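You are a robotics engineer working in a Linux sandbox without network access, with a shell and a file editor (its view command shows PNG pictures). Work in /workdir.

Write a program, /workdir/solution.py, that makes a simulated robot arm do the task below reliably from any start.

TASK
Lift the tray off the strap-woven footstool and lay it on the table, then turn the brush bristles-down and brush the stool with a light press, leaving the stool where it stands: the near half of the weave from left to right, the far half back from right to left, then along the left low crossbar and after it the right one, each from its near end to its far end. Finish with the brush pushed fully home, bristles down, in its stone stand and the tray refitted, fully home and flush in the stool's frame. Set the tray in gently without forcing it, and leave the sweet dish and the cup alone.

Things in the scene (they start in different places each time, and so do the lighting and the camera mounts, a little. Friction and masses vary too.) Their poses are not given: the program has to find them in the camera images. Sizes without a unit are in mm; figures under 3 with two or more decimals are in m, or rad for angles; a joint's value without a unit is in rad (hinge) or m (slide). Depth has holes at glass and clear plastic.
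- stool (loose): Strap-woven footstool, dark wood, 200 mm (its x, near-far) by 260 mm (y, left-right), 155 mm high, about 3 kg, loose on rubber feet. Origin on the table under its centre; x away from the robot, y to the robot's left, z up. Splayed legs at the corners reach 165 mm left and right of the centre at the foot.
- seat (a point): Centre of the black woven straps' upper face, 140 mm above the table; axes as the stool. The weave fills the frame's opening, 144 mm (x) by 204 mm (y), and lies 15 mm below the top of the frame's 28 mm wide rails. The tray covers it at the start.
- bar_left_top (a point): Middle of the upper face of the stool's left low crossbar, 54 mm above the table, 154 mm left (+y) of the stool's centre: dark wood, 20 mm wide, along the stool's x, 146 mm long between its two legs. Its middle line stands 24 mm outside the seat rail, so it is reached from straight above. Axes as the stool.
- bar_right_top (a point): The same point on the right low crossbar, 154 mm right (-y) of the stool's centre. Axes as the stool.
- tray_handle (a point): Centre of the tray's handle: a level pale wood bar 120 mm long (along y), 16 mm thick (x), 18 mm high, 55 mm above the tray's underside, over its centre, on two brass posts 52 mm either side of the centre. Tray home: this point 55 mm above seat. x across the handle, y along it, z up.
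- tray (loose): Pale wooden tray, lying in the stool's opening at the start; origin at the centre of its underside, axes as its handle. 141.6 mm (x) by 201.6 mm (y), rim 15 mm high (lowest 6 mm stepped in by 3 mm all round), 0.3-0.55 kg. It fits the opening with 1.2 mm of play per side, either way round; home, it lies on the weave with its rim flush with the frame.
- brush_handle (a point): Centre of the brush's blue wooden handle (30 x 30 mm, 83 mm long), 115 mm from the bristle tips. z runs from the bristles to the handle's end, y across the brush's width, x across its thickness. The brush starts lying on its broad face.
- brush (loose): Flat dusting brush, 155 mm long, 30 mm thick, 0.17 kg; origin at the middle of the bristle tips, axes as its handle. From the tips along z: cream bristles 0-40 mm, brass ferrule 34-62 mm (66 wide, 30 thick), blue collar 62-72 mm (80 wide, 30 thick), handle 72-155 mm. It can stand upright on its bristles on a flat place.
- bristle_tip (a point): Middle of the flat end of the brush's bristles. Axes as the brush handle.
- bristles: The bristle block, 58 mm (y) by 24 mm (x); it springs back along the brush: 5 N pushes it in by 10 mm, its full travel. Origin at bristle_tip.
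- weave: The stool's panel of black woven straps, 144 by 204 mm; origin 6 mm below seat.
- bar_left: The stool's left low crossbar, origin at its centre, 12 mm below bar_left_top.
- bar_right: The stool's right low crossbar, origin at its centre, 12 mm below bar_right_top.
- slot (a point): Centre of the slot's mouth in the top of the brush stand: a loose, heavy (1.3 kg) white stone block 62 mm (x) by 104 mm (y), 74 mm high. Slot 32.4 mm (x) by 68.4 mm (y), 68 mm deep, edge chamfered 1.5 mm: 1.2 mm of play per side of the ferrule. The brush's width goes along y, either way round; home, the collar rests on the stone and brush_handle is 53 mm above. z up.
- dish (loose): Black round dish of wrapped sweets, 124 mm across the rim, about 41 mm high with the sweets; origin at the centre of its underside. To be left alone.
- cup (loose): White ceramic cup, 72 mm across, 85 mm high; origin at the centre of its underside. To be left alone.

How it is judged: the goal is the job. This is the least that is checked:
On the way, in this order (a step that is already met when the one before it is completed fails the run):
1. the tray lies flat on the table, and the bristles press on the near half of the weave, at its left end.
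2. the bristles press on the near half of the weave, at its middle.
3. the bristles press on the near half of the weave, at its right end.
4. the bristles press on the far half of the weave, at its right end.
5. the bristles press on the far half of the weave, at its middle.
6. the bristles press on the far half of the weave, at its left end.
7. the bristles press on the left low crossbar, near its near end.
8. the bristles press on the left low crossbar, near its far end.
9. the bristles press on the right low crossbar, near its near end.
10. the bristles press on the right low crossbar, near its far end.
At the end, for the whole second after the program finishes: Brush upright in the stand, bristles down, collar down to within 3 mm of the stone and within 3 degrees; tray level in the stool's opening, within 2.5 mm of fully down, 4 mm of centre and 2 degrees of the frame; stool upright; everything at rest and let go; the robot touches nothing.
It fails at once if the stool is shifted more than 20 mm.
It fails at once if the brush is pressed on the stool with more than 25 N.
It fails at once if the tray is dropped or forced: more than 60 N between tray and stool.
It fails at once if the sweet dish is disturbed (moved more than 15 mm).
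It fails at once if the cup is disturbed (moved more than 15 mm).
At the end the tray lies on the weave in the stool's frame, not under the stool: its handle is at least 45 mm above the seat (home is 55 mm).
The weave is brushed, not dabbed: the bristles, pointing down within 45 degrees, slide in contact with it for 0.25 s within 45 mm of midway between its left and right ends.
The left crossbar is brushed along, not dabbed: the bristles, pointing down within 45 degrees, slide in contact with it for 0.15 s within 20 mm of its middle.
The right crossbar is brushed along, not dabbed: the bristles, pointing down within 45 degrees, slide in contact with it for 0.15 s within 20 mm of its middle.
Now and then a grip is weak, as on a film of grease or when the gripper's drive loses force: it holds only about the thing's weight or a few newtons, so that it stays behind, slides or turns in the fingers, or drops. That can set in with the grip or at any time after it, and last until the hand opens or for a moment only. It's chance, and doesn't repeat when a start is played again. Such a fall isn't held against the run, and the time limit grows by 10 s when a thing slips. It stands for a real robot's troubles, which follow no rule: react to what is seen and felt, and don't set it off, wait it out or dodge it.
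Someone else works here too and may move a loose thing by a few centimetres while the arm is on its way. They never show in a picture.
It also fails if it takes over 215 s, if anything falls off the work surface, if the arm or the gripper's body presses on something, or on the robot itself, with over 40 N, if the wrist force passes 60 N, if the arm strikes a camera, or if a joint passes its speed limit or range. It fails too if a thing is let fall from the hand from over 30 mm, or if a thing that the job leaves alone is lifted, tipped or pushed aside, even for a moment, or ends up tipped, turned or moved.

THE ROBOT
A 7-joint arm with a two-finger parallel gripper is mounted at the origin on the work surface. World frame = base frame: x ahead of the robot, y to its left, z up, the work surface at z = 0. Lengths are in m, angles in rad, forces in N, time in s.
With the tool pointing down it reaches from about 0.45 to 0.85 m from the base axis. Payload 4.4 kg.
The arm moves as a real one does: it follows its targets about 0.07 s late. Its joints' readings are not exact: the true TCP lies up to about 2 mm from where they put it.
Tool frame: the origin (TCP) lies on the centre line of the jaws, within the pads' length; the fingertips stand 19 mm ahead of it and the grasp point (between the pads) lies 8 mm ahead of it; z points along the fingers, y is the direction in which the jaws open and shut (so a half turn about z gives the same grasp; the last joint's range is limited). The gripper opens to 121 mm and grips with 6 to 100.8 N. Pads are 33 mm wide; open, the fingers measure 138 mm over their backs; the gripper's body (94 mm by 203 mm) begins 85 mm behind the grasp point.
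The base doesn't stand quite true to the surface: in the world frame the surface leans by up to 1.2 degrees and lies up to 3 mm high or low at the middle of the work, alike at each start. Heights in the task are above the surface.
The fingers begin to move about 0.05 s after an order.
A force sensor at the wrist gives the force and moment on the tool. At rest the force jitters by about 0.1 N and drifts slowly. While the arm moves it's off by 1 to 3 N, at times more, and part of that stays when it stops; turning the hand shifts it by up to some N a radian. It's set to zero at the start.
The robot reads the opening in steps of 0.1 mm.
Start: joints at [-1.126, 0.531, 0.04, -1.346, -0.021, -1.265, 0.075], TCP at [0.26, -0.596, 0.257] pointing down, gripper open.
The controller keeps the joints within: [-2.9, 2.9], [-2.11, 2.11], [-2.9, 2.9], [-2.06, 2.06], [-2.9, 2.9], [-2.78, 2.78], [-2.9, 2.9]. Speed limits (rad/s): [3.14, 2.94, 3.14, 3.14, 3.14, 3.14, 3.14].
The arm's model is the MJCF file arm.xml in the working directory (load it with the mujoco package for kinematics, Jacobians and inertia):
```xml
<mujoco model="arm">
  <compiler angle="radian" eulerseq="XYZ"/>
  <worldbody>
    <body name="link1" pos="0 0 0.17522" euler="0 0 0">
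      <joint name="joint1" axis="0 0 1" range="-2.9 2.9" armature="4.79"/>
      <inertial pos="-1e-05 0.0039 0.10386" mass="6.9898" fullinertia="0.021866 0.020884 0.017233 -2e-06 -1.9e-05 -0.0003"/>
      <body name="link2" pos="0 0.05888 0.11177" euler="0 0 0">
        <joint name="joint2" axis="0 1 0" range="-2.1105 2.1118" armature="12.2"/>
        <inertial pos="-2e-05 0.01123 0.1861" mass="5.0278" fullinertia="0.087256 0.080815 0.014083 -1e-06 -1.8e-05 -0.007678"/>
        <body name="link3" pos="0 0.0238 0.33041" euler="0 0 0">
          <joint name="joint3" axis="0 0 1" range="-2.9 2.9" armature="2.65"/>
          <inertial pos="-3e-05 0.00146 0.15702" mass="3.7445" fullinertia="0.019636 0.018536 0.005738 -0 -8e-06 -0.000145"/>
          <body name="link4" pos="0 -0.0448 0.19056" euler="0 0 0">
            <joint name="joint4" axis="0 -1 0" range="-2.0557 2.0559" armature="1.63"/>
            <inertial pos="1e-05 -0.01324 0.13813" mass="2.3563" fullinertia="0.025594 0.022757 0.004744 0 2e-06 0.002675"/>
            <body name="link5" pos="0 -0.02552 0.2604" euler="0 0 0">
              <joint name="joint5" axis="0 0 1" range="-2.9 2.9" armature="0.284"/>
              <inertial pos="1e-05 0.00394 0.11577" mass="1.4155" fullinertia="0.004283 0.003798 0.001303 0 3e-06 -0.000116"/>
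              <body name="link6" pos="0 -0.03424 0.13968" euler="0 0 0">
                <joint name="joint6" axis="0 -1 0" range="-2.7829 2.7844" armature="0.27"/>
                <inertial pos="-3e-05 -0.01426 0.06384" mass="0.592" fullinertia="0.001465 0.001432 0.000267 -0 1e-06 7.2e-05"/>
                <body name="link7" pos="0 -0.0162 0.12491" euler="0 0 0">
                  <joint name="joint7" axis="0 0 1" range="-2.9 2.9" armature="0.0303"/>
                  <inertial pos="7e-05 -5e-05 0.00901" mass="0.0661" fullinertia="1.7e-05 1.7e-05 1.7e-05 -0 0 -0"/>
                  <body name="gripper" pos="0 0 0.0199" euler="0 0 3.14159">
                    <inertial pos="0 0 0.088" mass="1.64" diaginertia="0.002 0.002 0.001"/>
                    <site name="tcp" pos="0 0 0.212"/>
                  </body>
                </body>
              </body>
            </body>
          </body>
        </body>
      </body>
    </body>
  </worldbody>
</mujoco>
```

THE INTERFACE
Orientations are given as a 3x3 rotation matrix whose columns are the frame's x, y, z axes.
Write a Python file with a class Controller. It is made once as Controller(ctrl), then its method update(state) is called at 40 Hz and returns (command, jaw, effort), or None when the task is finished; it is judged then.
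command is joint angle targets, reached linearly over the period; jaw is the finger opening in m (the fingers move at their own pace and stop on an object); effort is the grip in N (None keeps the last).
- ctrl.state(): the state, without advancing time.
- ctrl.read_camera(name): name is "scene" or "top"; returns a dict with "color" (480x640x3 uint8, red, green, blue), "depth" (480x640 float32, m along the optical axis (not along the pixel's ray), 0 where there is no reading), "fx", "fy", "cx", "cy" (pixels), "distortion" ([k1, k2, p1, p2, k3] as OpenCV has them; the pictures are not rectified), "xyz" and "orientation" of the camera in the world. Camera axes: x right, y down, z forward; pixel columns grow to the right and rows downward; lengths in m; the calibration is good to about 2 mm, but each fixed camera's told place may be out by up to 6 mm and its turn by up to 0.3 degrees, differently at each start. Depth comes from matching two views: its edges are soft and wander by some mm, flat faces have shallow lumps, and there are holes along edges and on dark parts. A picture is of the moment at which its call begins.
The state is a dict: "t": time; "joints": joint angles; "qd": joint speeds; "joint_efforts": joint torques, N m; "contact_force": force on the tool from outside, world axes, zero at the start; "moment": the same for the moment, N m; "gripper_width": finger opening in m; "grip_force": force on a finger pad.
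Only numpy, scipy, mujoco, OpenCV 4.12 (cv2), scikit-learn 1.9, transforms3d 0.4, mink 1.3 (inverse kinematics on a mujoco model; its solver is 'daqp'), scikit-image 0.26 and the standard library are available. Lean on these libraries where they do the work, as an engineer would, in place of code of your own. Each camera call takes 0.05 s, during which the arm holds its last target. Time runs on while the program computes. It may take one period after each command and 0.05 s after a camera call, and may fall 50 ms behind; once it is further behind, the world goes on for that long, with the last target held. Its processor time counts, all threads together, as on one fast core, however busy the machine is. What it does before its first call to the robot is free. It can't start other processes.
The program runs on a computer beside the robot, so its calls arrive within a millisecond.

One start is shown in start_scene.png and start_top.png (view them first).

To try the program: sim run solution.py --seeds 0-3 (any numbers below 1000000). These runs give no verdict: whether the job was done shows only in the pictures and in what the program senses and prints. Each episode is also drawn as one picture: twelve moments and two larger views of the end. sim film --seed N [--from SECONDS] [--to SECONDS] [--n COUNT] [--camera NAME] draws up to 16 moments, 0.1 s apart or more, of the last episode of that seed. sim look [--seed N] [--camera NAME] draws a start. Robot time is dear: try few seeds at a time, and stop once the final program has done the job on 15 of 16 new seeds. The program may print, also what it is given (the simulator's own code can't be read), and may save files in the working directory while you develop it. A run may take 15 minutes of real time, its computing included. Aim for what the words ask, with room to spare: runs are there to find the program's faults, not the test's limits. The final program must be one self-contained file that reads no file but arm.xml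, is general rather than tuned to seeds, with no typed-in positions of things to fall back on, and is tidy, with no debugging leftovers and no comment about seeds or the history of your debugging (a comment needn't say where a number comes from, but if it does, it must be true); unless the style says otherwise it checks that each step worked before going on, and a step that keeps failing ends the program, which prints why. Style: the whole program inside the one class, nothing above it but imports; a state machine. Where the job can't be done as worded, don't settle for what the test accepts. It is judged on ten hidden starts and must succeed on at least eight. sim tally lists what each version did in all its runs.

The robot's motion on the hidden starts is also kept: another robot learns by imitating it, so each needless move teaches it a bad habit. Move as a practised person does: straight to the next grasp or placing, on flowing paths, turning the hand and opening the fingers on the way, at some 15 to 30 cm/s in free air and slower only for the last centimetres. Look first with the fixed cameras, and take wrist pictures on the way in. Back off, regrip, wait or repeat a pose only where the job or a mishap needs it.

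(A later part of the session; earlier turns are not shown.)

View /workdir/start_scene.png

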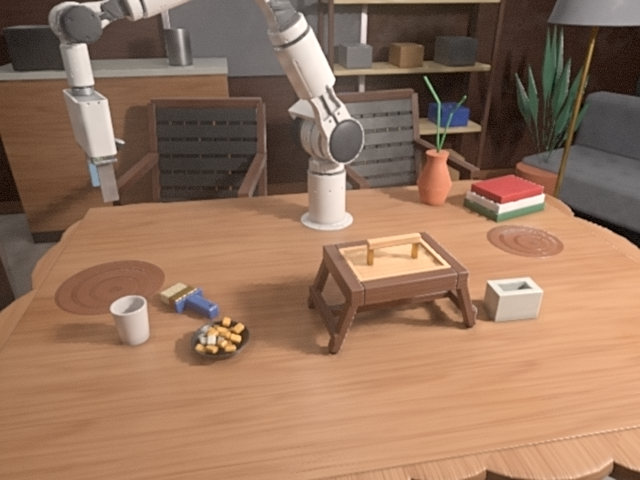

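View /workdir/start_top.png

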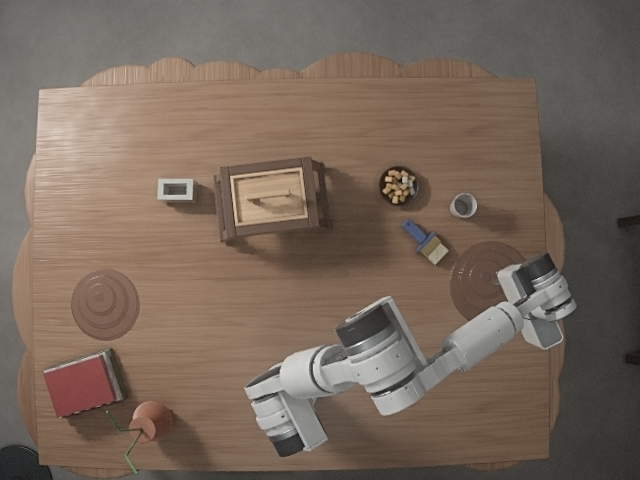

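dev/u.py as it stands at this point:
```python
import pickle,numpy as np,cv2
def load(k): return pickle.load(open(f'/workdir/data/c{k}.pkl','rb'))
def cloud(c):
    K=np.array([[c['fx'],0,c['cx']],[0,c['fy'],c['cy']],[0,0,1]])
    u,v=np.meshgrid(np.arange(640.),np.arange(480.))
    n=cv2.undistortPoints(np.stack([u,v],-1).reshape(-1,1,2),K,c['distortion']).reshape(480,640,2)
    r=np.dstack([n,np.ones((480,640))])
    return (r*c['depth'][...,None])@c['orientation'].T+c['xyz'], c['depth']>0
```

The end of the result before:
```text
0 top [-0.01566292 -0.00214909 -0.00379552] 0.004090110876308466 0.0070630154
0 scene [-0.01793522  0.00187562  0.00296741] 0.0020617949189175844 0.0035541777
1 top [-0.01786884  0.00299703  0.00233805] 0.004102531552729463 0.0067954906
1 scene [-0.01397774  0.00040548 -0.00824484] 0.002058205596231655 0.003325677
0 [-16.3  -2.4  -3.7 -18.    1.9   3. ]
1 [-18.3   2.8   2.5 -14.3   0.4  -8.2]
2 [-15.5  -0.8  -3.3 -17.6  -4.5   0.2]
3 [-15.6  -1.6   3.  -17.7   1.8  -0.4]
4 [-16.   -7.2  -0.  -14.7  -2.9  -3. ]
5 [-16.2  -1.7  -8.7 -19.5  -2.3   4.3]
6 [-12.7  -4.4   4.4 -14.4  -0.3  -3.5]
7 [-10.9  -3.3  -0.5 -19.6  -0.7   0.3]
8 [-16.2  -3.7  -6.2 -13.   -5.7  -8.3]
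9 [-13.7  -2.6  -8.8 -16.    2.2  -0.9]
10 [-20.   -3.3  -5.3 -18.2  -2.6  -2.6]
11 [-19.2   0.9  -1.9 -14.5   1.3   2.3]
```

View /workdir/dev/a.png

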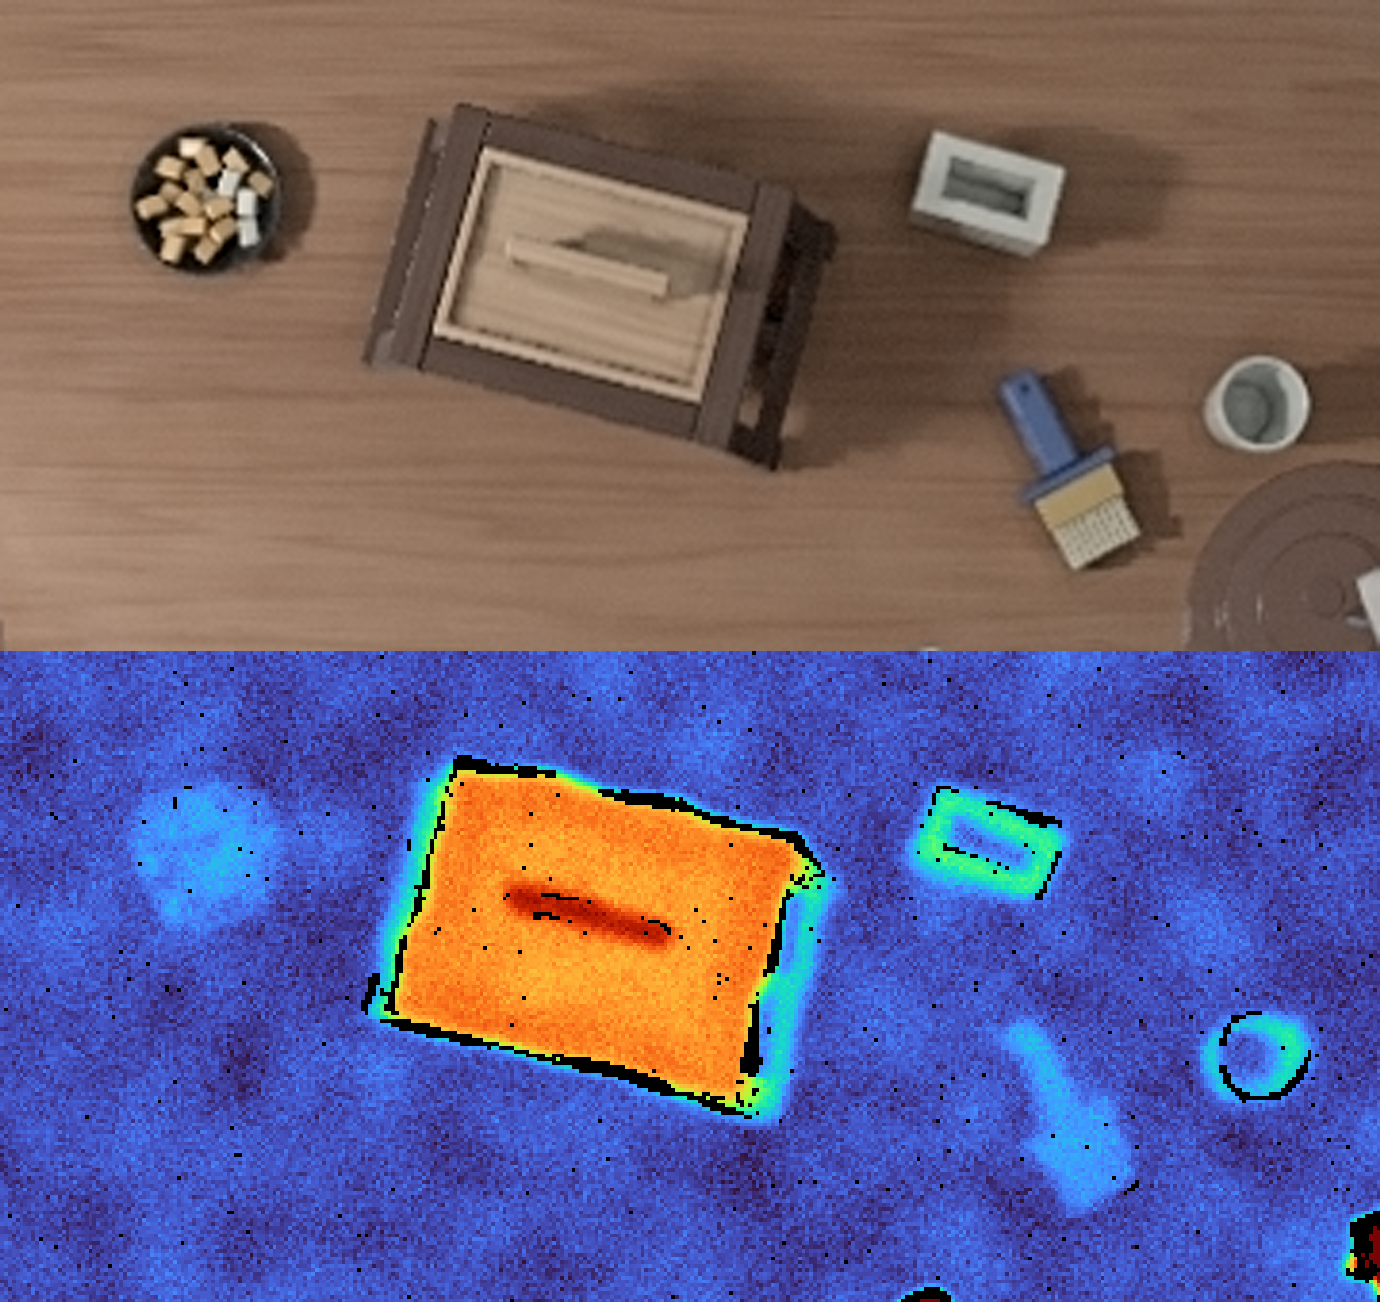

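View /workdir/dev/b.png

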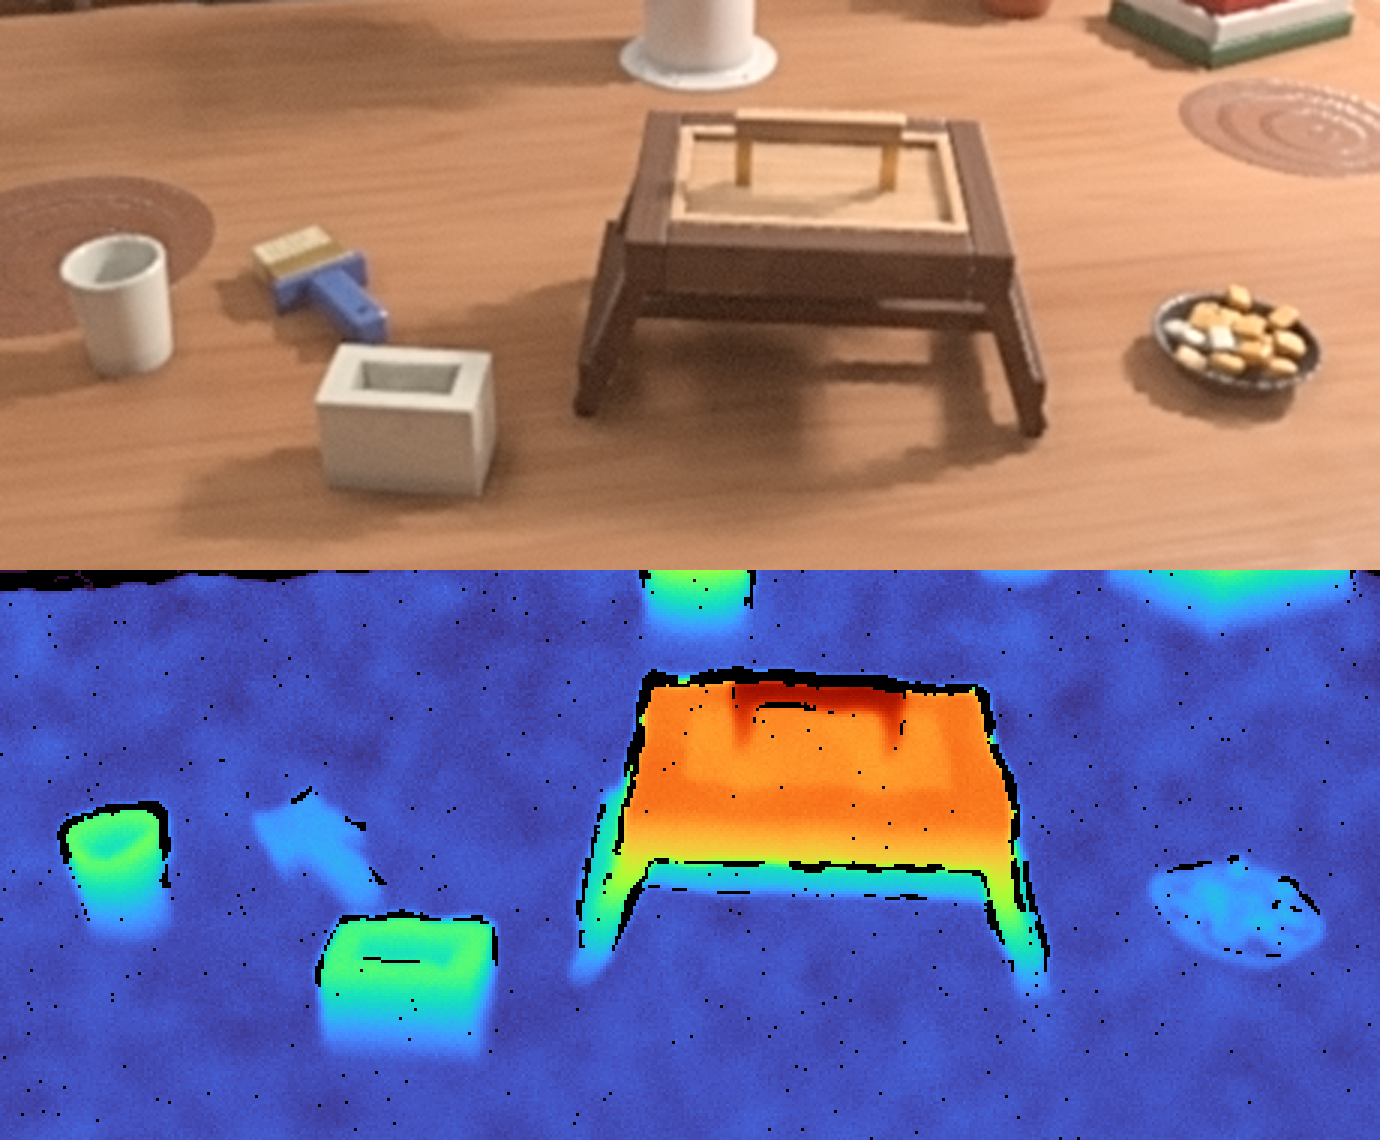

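```bash
cd /workdir; cat > dev/explore.py <<'E'
import numpy as np, pickle, mujoco, mink, time
from scipy.spatial.transform import Rotation as Rot, Slerp
class Controller:
    def __init__(s, ctrl):
        s.c=ctrl; s.m=mujoco.MjModel.from_xml_path('arm.xml'); s.cfg=mink.Configuration(s.m)
        s.task=mink.FrameTask('tcp','site',1.,.5); s.post=mink.PostureTask(s.m,[0,0,.02,0,0,0,0]); s.post.set_target(np.zeros(7))
        s.lim=[mink.ConfigurationLimit(s.m)]
        s.g=None; s.log=[]; s.pics=[]; s.jaw=.121
    def ik(s,p,R):
        s.task.set_target(mink.SE3.from_rotation_and_translation(mink.SO3.from_matrix(R),p))
        for _ in range(2):
            v=mink.solve_ik(s.cfg,[s.task,s.post],.025,'daqp',1e-4,limits=s.lim); s.cfg.integrate_inplace(v,.025)
        return s.cfg.q.copy()
    def move(s,p,R,T):
        X=s.cfg.get_transform_frame_to_world('tcp','site'); p0=X.translation().copy(); R0=X.rotation().as_matrix()
        sl=Slerp([0,1],Rot.from_matrix([R0,R])); n=int(T*40)
        for i in range(1,n+1):
            u=i/n; u=u**3*(10-15*u+6*u*u)
            yield s.ik(p0+(np.array(p)-p0)*u,sl(u).as_matrix())
        for i in range(20): yield s.cfg.q.copy()
    def snap(s):
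        s.pics.append(dict(st=s.st,scene=s.c.read_camera('scene'),top=s.c.read_camera('top')))
    def run(s):
        s.cfg.update(s.st['joints'])
        R0=s.cfg.get_transform_frame_to_world('tcp','site').rotation().as_matrix(); print(R0)
        def R(yaw,tilt=0): return Rot.from_euler('z',yaw,degrees=True).as_matrix()@np.diag([-1,1,-1.])@Rot.from_euler('y',tilt,degrees=True).as_matrix()
        yield from s.move([.62,0,.3],R(-90),3.5); s.snap()
        yield from s.move([.62,0,.26],R(-90),2.5)
        yield from s.move([.8,-.15,.35],R(-90),2); s.snap()
        yield from s.move([.8,-.15,.35],R(0),2); s.snap()
        s.jaw=.03
        yield from s.move([.8,-.15,.35],R(0),1); s.snap()
        yield from s.move([.65,-.1,.35],R(-90,45),3); s.snap()
        yield from s.move([.65,-.1,.32],R(-90,45),2)
        yield from s.move([.65,.1,.32],R(-90,45),2)
        yield from s.move([.65,-.1,.35],R(-90,-45),3); s.snap()
        pickle.dump((s.log,s.pics),open('/workdir/dev/ex.pkl','wb'))
    def update(s, st):
        s.st=st
        if s.g is None: s.g=s.run()
        t=time.process_time()
        q=next(s.g,None)
        if q is None: return None
        s.log.append((st,q,time.process_time()-t))
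        return q,s.jaw,20
E
python - <<'E'
import mujoco,numpy as np
m=mujoco.MjModel.from_xml_path('/workdir/arm.xml');d=mujoco.MjData(m);d.qpos[:]=[-1.126, 0.531, 0.04, -1.346, -0.021, -1.265, 0.075];mujoco.mj_forward(m,d);print(d.site_xmat.reshape(3,3),d.site_xpos)
E
```

```text
[[ 3.99176570e-01 -9.16874051e-01  2.03161911e-04]
 [-9.16874073e-01 -3.99176558e-01  9.95868244e-05]
 [-1.02111026e-05 -2.26026616e-04 -9.99999974e-01]] [[ 0.25932889 -0.59590018  0.25753503]]
```

```bash
cd /workdir; sed -i 's/R(-90/R(90/g; s/R(0)/R(180)/g' dev/explore.py; sim run dev/explore.py --seeds 0; cd dev; cat > v3.py <<'E'
from u import *
import matplotlib; matplotlib.use('Agg'); import matplotlib.pyplot as plt
E
python v3.py; cat > v3.py <<'E'
from u import *
log,pics=pickle.load(open('ex.pkl','rb'))
ims=[cv2.resize(p['scene']['color'][:300,150:500,::-1],None,fx=1.9,fy=1.9,interpolation=cv2.INTER_CUBIC) for p in pics]
cv2.imwrite('a.png',np.vstack([np.hstack(ims[:3]),np.hstack(ims[3:])]))
np.set_printoptions(precision=2,suppress=True,linewidth=200)
for st,q,t in log[::12]: print('%.1f'%st['t'],st['contact_force'],st['moment'],(q-st['joints'])*1000,'%.1f'%(t*1e3),st['gripper_width'])
E
python v3.py; ls ../pics
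```

View /workdir/dev/a.png

```text
seed 0: ran (27.4 s)
  peaks (forces smoothed over 0.04 s; joint_speed as a share of its limit): {'wrist_N': 1.36, 'joint_speed': 0.5}
  printed:
    [[ 3.99433112e-01 -9.16762321e-01 -1.89205636e-04]
     [-9.16762067e-01 -3.99433144e-01  6.90049937e-04]
     [-7.08186784e-04 -1.02172243e-04 -9.99999744e-01]]
seed 0 drawn, picture: /workdir/pics/film_13_0.png
1 run
0.0 [0. 0. 0.] [-0. -0. -0.] [ 21.88   6.56 -36.15   8.19  19.15  -1.19 -15.09] 3.2 0.121119
0.3 [-0.58 -0.61  0.23] [-0.06  0.02 -0.  ] [ 3.88 -3.62  0.99 -5.36  0.55  2.12  5.15] 0.0 0.12097800000000002
0.6 [-1.25 -0.57 -0.29] [-0.06  0.03  0.  ] [ 13.33 -10.11   0.15 -14.91   0.21   5.39  17.61] 0.0 0.12097800000000002
0.9 [-1.24 -1.4  -0.68] [-0.04  0.03  0.  ] [ 25.21 -15.76   0.07 -22.89   0.09   7.22  34.64] 0.0 0.12097800000000002
1.2 [ 1.34  1.2  -0.85] [-0.04  0.02  0.01] [ 39.71 -17.13   0.18 -23.2    0.09   5.88  53.26] 0.0 0.12097800000000002
1.5 [ 0.84  1.57 -0.2 ] [-0.01  0.02  0.01] [ 52.21 -11.64   0.03 -13.89   0.05   1.56  68.75] 0.0 0.12097800000000002
1.8 [-1.15  1.   -0.72] [-0.01 -0.01 -0.  ] [56.56 -0.77 -0.14  1.61 -0.03 -5.54 74.67] 0.0 0.12097800000000002
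2.1 [0.01 0.26 1.57] [ 0.02 -0.    0.  ] [49.65 11.37 -0.31 18.27 -0.27 -9.71 67.53] 0.0 0.12097800000000002
2.4 [ 0.78 -0.18 -1.45] [ 0.03 -0.02  0.  ] [ 35.67  16.5   -0.49  25.9   -0.34 -11.92  51.25] 1.0 0.12097800000000002
2.7 [ 0.6   1.33 -1.32] [ 0.03 -0.02 -0.01] [ 20.8   14.97  -0.61  23.89  -0.38 -11.05  32.38] 0.0 0.12097800000000002
3.0 [ 0.09 -1.42  0.47] [ 0.04 -0.02 -0.  ] [ 8.79  8.82 -0.72 14.04 -0.39 -6.52 15.27] 0.0 0.12097800000000002
3.3 [ 0.88 -0.29 -0.17] [ 0.02 -0.02  0.  ] [ 2.22  1.84 -0.79  3.24 -0.36 -1.52  3.28] 0.0 0.12097800000000002
3.6 [ 0.11 -0.16 -0.29] [-0.01 -0.    0.  ] [ 0.49  0.35 -0.47  0.24 -0.34 -0.01 -0.07] 0.0 0.12097800000000002
3.9 [ 0.39 -0.39 -0.37] [-0.01  0.    0.  ] [ 0.26  0.13 -0.06  0.06 -0.33 -0.01 -0.07] 0.0 0.12097800000000002
4.3 [ 0.36 -0.19 -0.06] [-0.01 -0.01  0.  ] [-0.03  0.1  -0.06 -0.44 -0.03  0.58 -0.08] 0.0 0.12097800000000002
4.6 [ 0.7  -0.04 -0.01] [-0.02 -0.   -0.  ] [-0.03  0.49 -0.07 -2.81 -0.01  2.98 -0.07] 0.0 0.12097800000000002
4.9 [ 0.86 -0.52  0.08] [-0.01 -0.01  0.  ] [-0.02  0.89  0.14 -3.32 -0.01  4.22 -0.07] 0.0 0.12097800000000002
5.2 [ 0.46 -1.15 -0.36] [-0.01  0.    0.01] [-0.02  1.21  0.14 -3.98 -0.01  5.25 -0.08] 0.0 0.12097800000000002
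5.5 [ 0.14 -0.74 -0.04] [-0.01 -0.01  0.  ] [-0.02  1.3   0.13 -3.89 -0.01  5.27 -0.09] 0.5 0.12097800000000002
5.8 [ 1.   -0.28 -0.  ] [-0.01 -0.    0.  ] [-0.02  1.07  0.14 -3.   -0.01  4.15 -0.08] 0.0 0.12097800000000002
6.1 [ 0.87  0.32 -0.09] [-0.01 -0.    0.  ] [-0.03  0.62  0.15 -1.65 -0.01  2.31 -0.  ] 0.5 0.12097800000000002
6.4 [ 0.77 -0.17 -0.38] [-0.01 -0.02  0.  ] [-0.03  0.15  0.15 -0.4  -0.02  0.55  0.  ] 2.1 0.12097800000000002
6.7 [ 0.79 -0.09 -0.09] [-0.   -0.02  0.  ] [-0.03  0.04  0.15 -0.03 -0.01 -0.01 -0.  ] 0.0 0.12097800000000002
7.0 [ 0.77  0.08 -0.09] [-0.01 -0.02 -0.  ] [-0.03  0.04  0.15 -0.04 -0.01 -0.01 -0.  ] 0.0 0.12097800000000002
7.3 [ 0.57  0.15 -0.64] [ 0.03  0.01 -0.01] [-3.08  2.47  0.17  7.24  0.02 -4.74 -2.01] 0.8 0.12097800000000002
7.6 [ 0.28  0.63 -1.14] [0.03 0.03 0.01] [-11.06  12.16   0.29  29.3   -0.04 -17.36  -9.64] 0.0 0.12097800000000002
7.9 [0.4  1.68 0.98] [0.02 0.03 0.  ] [-15.54  24.07   0.47  56.71  -0.15 -33.09 -14.9 ] 0.4 0.12097800000000002
8.2 [-1.03  0.71  0.45] [-0.01 -0.01 -0.  ] [-14.1   34.05   0.64  78.59   0.03 -45.2  -14.17] 0.0 0.12097800000000002
8.5 [ 0.78 -0.26  0.1 ] [-0.02 -0.05  0.  ] [ -8.57  37.51   0.74  86.61   0.17 -49.63  -9.33] 1.0 0.12097800000000002
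8.8 [ 1.65 -0.26 -0.29] [-0.04 -0.05 -0.01] [ -2.35  25.93   0.59  62.87   0.32 -36.65  -3.48] 1.7 0.12097800000000002
9.1 [ 0.33 -0.53 -0.52] [-0.02 -0.02 -0.01] [ 0.79 -2.97  0.09  0.74  0.73 -1.6  -0.03] 0.0 0.12097800000000002
9.4 [ 0.66 -0.27  0.17] [-0.01 -0.   -0.02] [ 0.78  0.6   0.1  -0.25  0.73 -0.09  0.05] 0.0 0.12097800000000002
9.8 [ 0.69 -0.32 -0.06] [-0.01 -0.01 -0.01] [ 0.32  0.62  0.11 -0.24  0.08 -0.02 -3.05] 0.0 0.12097800000000002
10.1 [ 1.12 -0.01 -0.01] [ 0.   -0.02 -0.01] [ -0.02   0.59   0.21  -0.28  -0.04  -0.   -43.83] 0.9 0.12097800000000002
10.4 [-0.62  0.74  0.25] [ 0.01  0.01 -0.01] [ -0.03   0.57   0.34  -0.31  -0.15   0.01 -94.88] 0.0 0.12097800000000002
10.7 [ 0.78 -0.79  1.59] [ 0.02  0.03 -0.02] [  -0.05    0.56    0.12   -0.34   -0.19    0.01 -118.91] 0.0 0.12097800000000002
11.0 [-1.23 -0.55 -0.83] [-0.    0.05  0.01] [  -0.04    0.57    0.06   -0.33   -0.13    0.01 -102.12] 0.0 0.12097800000000002
11.3 [-2.94 -1.45  0.27] [-0.    0.07  0.02] [ -0.03   0.59  -0.06  -0.28  -0.03  -0.   -53.96] 0.0 0.12097800000000002
11.6 [-2.42 -0.67 -0.13] [0.   0.07 0.03] [-0.    0.62 -0.16 -0.25  0.07 -0.01 -7.17] 0.3 0.12097800000000002
11.9 [-2.04 -0.75 -0.21] [-0.01  0.07  0.02] [-0.01  0.62 -0.17 -0.02  0.07 -0.02  0.08] 0.0 0.12097800000000002
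12.2 [-2.03 -0.84 -0.07] [-0.01  0.07  0.02] [-0.01  0.15 -0.18 -0.02 -0.09 -0.01  0.08] 31.7 0.12097800000000002
12.6 [-2.01 -0.72 -0.11] [-0.01  0.08  0.02] [-0.01  0.   -0.18 -0.01 -0.08 -0.02  0.08] 1.1 0.086856
12.9 [-2.14 -0.55 -0.07] [0.   0.07 0.02] [-0.02  0.01 -0.17 -0.01 -0.08 -0.02  0.08] 1.1 0.037365
13.2 [-2.11 -0.63 -0.09] [0.   0.06 0.02] [-0.01 -0.   -0.18 -0.01 -0.08 -0.02  0.08] 0.0 0.030033000000000004
13.5 [-2.14 -0.7  -0.18] [-0.    0.07  0.02] [-0.   -0.   -0.18 -0.02 -0.07 -0.02  0.08] 0.0 0.030033000000000004
13.8 [-2.3  -0.74 -0.13] [-0.01  0.07  0.03] [-0.   -0.02 -0.18 -0.05 -0.08  0.01  0.09] 35.4 0.030033000000000004
14.2 [-1.95 -0.68 -0.2 ] [-0.    0.05  0.02] [  1.82 -18.71  -0.58 -34.02  -4.38  22.91   9.01] 0.7 0.030033000000000004
14.5 [-1.48 -0.2   0.45] [0.01 0.09 0.02] [  6.49 -34.08  -0.72 -67.41 -12.73  48.57  33.58] 0.0 0.030033000000000004
14.8 [-1.81 -0.76  0.63] [0.13 0.16 0.01] [ 13.65 -36.05  -0.61 -73.61 -26.47  56.28  67.81] 0.0 0.030033000000000004
15.1 [-2.12  1.1   0.69] [0.32 0.27 0.  ] [ 21.55 -28.13  -0.53 -64.6  -44.61  44.97 104.55] 0.0 0.030033000000000004
15.4 [-0.78 -0.71  0.42] [ 0.58  0.32 -0.02] [ 25.05 -13.18  -0.39 -44.71 -54.2   15.24 125.61] 0.0 0.030033000000000004
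15.7 [-0.14 -0.14 -0.78] [ 0.84  0.28 -0.03] [ 21.16   1.03   0.03 -21.15 -41.68 -15.98 112.58] 0.3 0.030033000000000004
16.0 [-0.3  -0.21 -0.07] [ 1.03  0.19 -0.03] [ 13.22   8.87   0.43  -4.63 -21.44 -25.51  78.44] 0.0 0.030033000000000004
16.3 [ 0.72 -1.48 -1.54] [ 1.14  0.09 -0.02] [  6.03   7.53   0.71   1.59  -8.7  -19.01  42.94] 0.0 0.030033000000000004
16.6 [ 0.34 -0.97 -1.33] [ 1.19  0.02 -0.01] [ 1.53  3.48  0.89  3.11 -2.94 -7.47 14.24] 0.0 0.030033000000000004
16.9 [ 1.03 -0.73 -1.43] [ 1.19 -0.   -0.01] [ 0.14  0.4   0.44  0.47 -0.31 -0.45  0.31] 0.0 0.030033000000000004
17.2 [ 0.86 -1.06 -1.38] [ 1.19 -0.   -0.01] [ 0.14  0.19  0.09  0.08 -0.07 -0.09 -0.05] 0.0 0.030033000000000004
17.6 [ 0.72 -1.03 -1.66] [ 1.19  0.   -0.01] [ 0.1   0.04  0.01 -0.1  -0.01  0.09  0.05] 0.0 0.030033000000000004
17.9 [ 0.73 -0.55 -1.4 ] [ 1.18  0.   -0.01] [-0.09  0.57  0.01 -2.75 -0.04  2.83  1.26] 0.0 0.030033000000000004
18.2 [ 0.37 -1.56 -1.82] [ 1.19  0.01 -0.01] [-0.14  1.12  0.   -3.1  -0.29  3.2   2.67] 0.0 0.030033000000000004
18.5 [ 0.46 -1.22 -1.21] [ 1.17 -0.   -0.01] [-0.21  1.42 -0.01 -3.37 -0.42  3.58  3.31] 0.0 0.030033000000000004
18.8 [ 0.54 -0.06 -1.09] [ 1.19  0.01 -0.01] [-0.29  1.23 -0.   -2.72 -0.39  2.97  2.82] 0.3 0.030033000000000004
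19.1 [ 0.86 -1.19 -1.21] [ 1.19 -0.01 -0.01] [-0.35  0.64  0.01 -1.39 -0.22  1.52  1.47] 0.0 0.030033000000000004
19.4 [ 0.52 -1.03 -1.66] [ 1.2   0.   -0.01] [-0.37  0.08  0.01 -0.18 -0.02  0.19  0.18] 0.0 0.030033000000000004
19.7 [ 0.77 -0.79 -1.56] [ 1.19  0.01 -0.01] [-0.37  0.04  0.02 -0.04  0.02  0.01 -0.01] 0.0 0.030033000000000004
20.0 [ 0.77 -0.72 -1.3 ] [ 1.19 -0.   -0.  ] [-0.08  0.04  0.01 -0.04  0.02 -0.01 -0.02] 0.5 0.030033000000000004
20.3 [ 0.73 -1.21 -1.18] [ 1.15  0.01 -0.02] [ 7.12  1.7   0.09  4.37  3.28 -5.5   2.37] 0.0 0.030033000000000004
20.6 [ 1.88 -1.53 -1.52] [ 1.15  0.   -0.  ] [ 15.41   5.24   0.19   9.99   5.86 -12.52   6.56] 1.9 0.030033000000000004
20.9 [ 0.59 -1.41 -2.78] [ 1.18  0.01 -0.02] [ 19.45   9.17  -0.13  17.39   7.7  -18.18   8.24] 0.0 0.030033000000000004
21.2 [ 1.2 -1.5  0.1] [ 1.2   0.02 -0.01] [ 17.2   10.75  -0.2   20.9    6.83 -18.37   6.47] 0.0 0.030033000000000004
21.5 [ 0.61 -0.35 -2.06] [ 1.22 -0.   -0.01] [ 10.13   7.69  -0.31  15.52   3.91 -12.23   3.23] 0.0 0.030033000000000004
21.8 [ 0.91 -0.01 -1.11] [ 1.22 -0.   -0.01] [ 2.56  2.03 -0.42  4.35  0.97 -3.28  0.71] 0.0 0.030033000000000004
22.1 [ 0.55 -0.89 -0.88] [ 1.18 -0.   -0.01] [ 0.38  0.22 -0.44  0.13  0.06  0.07 -0.03] 0.0 0.030033000000000004
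22.4 [ 0.54 -0.83 -1.1 ] [ 1.18  0.   -0.02] [ 0.36  0.22 -0.44  0.13  0.06  0.07 -0.02] 0.0 0.030033000000000004
22.7 [ 0.67 -0.83 -1.17] [ 1.18 -0.01 -0.  ] [-2.22 -2.87 -0.23 -1.27  2.54  3.52 -2.15] 0.0 0.030033000000000004
23.0 [-0.45 -0.58 -1.3 ] [ 1.16 -0.   -0.01] [-11.68 -12.58  -0.08  -5.59  14.67  13.25  -9.98] 0.0 0.030033000000000004
23.3 [ 0.58 -0.1  -0.11] [1.01 0.   0.01] [-24.2  -20.34   0.06  -7.27  33.21  23.46 -25.65] 0.0 0.030033000000000004
23.6 [ 2.03 -0.01 -0.47] [ 0.72  0.   -0.01] [-42.2  -19.49   0.26  -2.72  56.84  23.03 -48.99] 1.6 0.030033000000000004
23.9 [ 1.47  0.37 -0.64] [0.27 0.01 0.  ] [-57.18  -5.02   0.46  10.44  77.18   2.92 -68.05] 0.0 0.030033000000000004
24.2 [ 0.54 -0.07  0.78] [-0.24 -0.    0.  ] [-56.9   15.45   0.55  20.41  76.58 -26.51 -62.3 ] 0.0 0.030033000000000004
24.5 [ 0.29 -2.    0.51] [-0.67  0.    0.  ] [-40.81  25.12   0.51  22.81  57.42 -37.19 -37.67] 0.0 0.030033000000000004
24.8 [-0.67 -0.91  1.16] [-0.97 -0.01 -0.  ] [-21.54  21.29   0.44  17.85  35.07 -29.3  -16.16] 0.9 0.030033000000000004
25.1 [ 0.38 -0.54  0.58] [-1.13 -0.02  0.  ] [ -7.13  10.71   0.45   8.81  14.94 -13.8   -4.79] 0.0 0.030033000000000004
25.4 [ 0.65 -0.6   1.15] [-1.16 -0.03  0.  ] [-1.06  1.46  0.27  1.16  1.63 -1.76 -0.43] 0.3 0.030033000000000004
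25.7 [ 0.6  -0.57  1.42] [-1.15 -0.03 -0.  ] [-0.61  0.67  0.26  0.1  -0.03 -0.09  0.03] 0.0 0.030033000000000004
film_13_0.png
Traceback (most recent call last):
  File "/workdir/dev/v3.py", line 2, in <module>
    import matplotlib; matplotlib.use('Agg'); import matplotlib.pyplot as plt
    ^^^^^^^^^^^^^^^^^
ModuleNotFoundError: No module named 'matplotlib'
```

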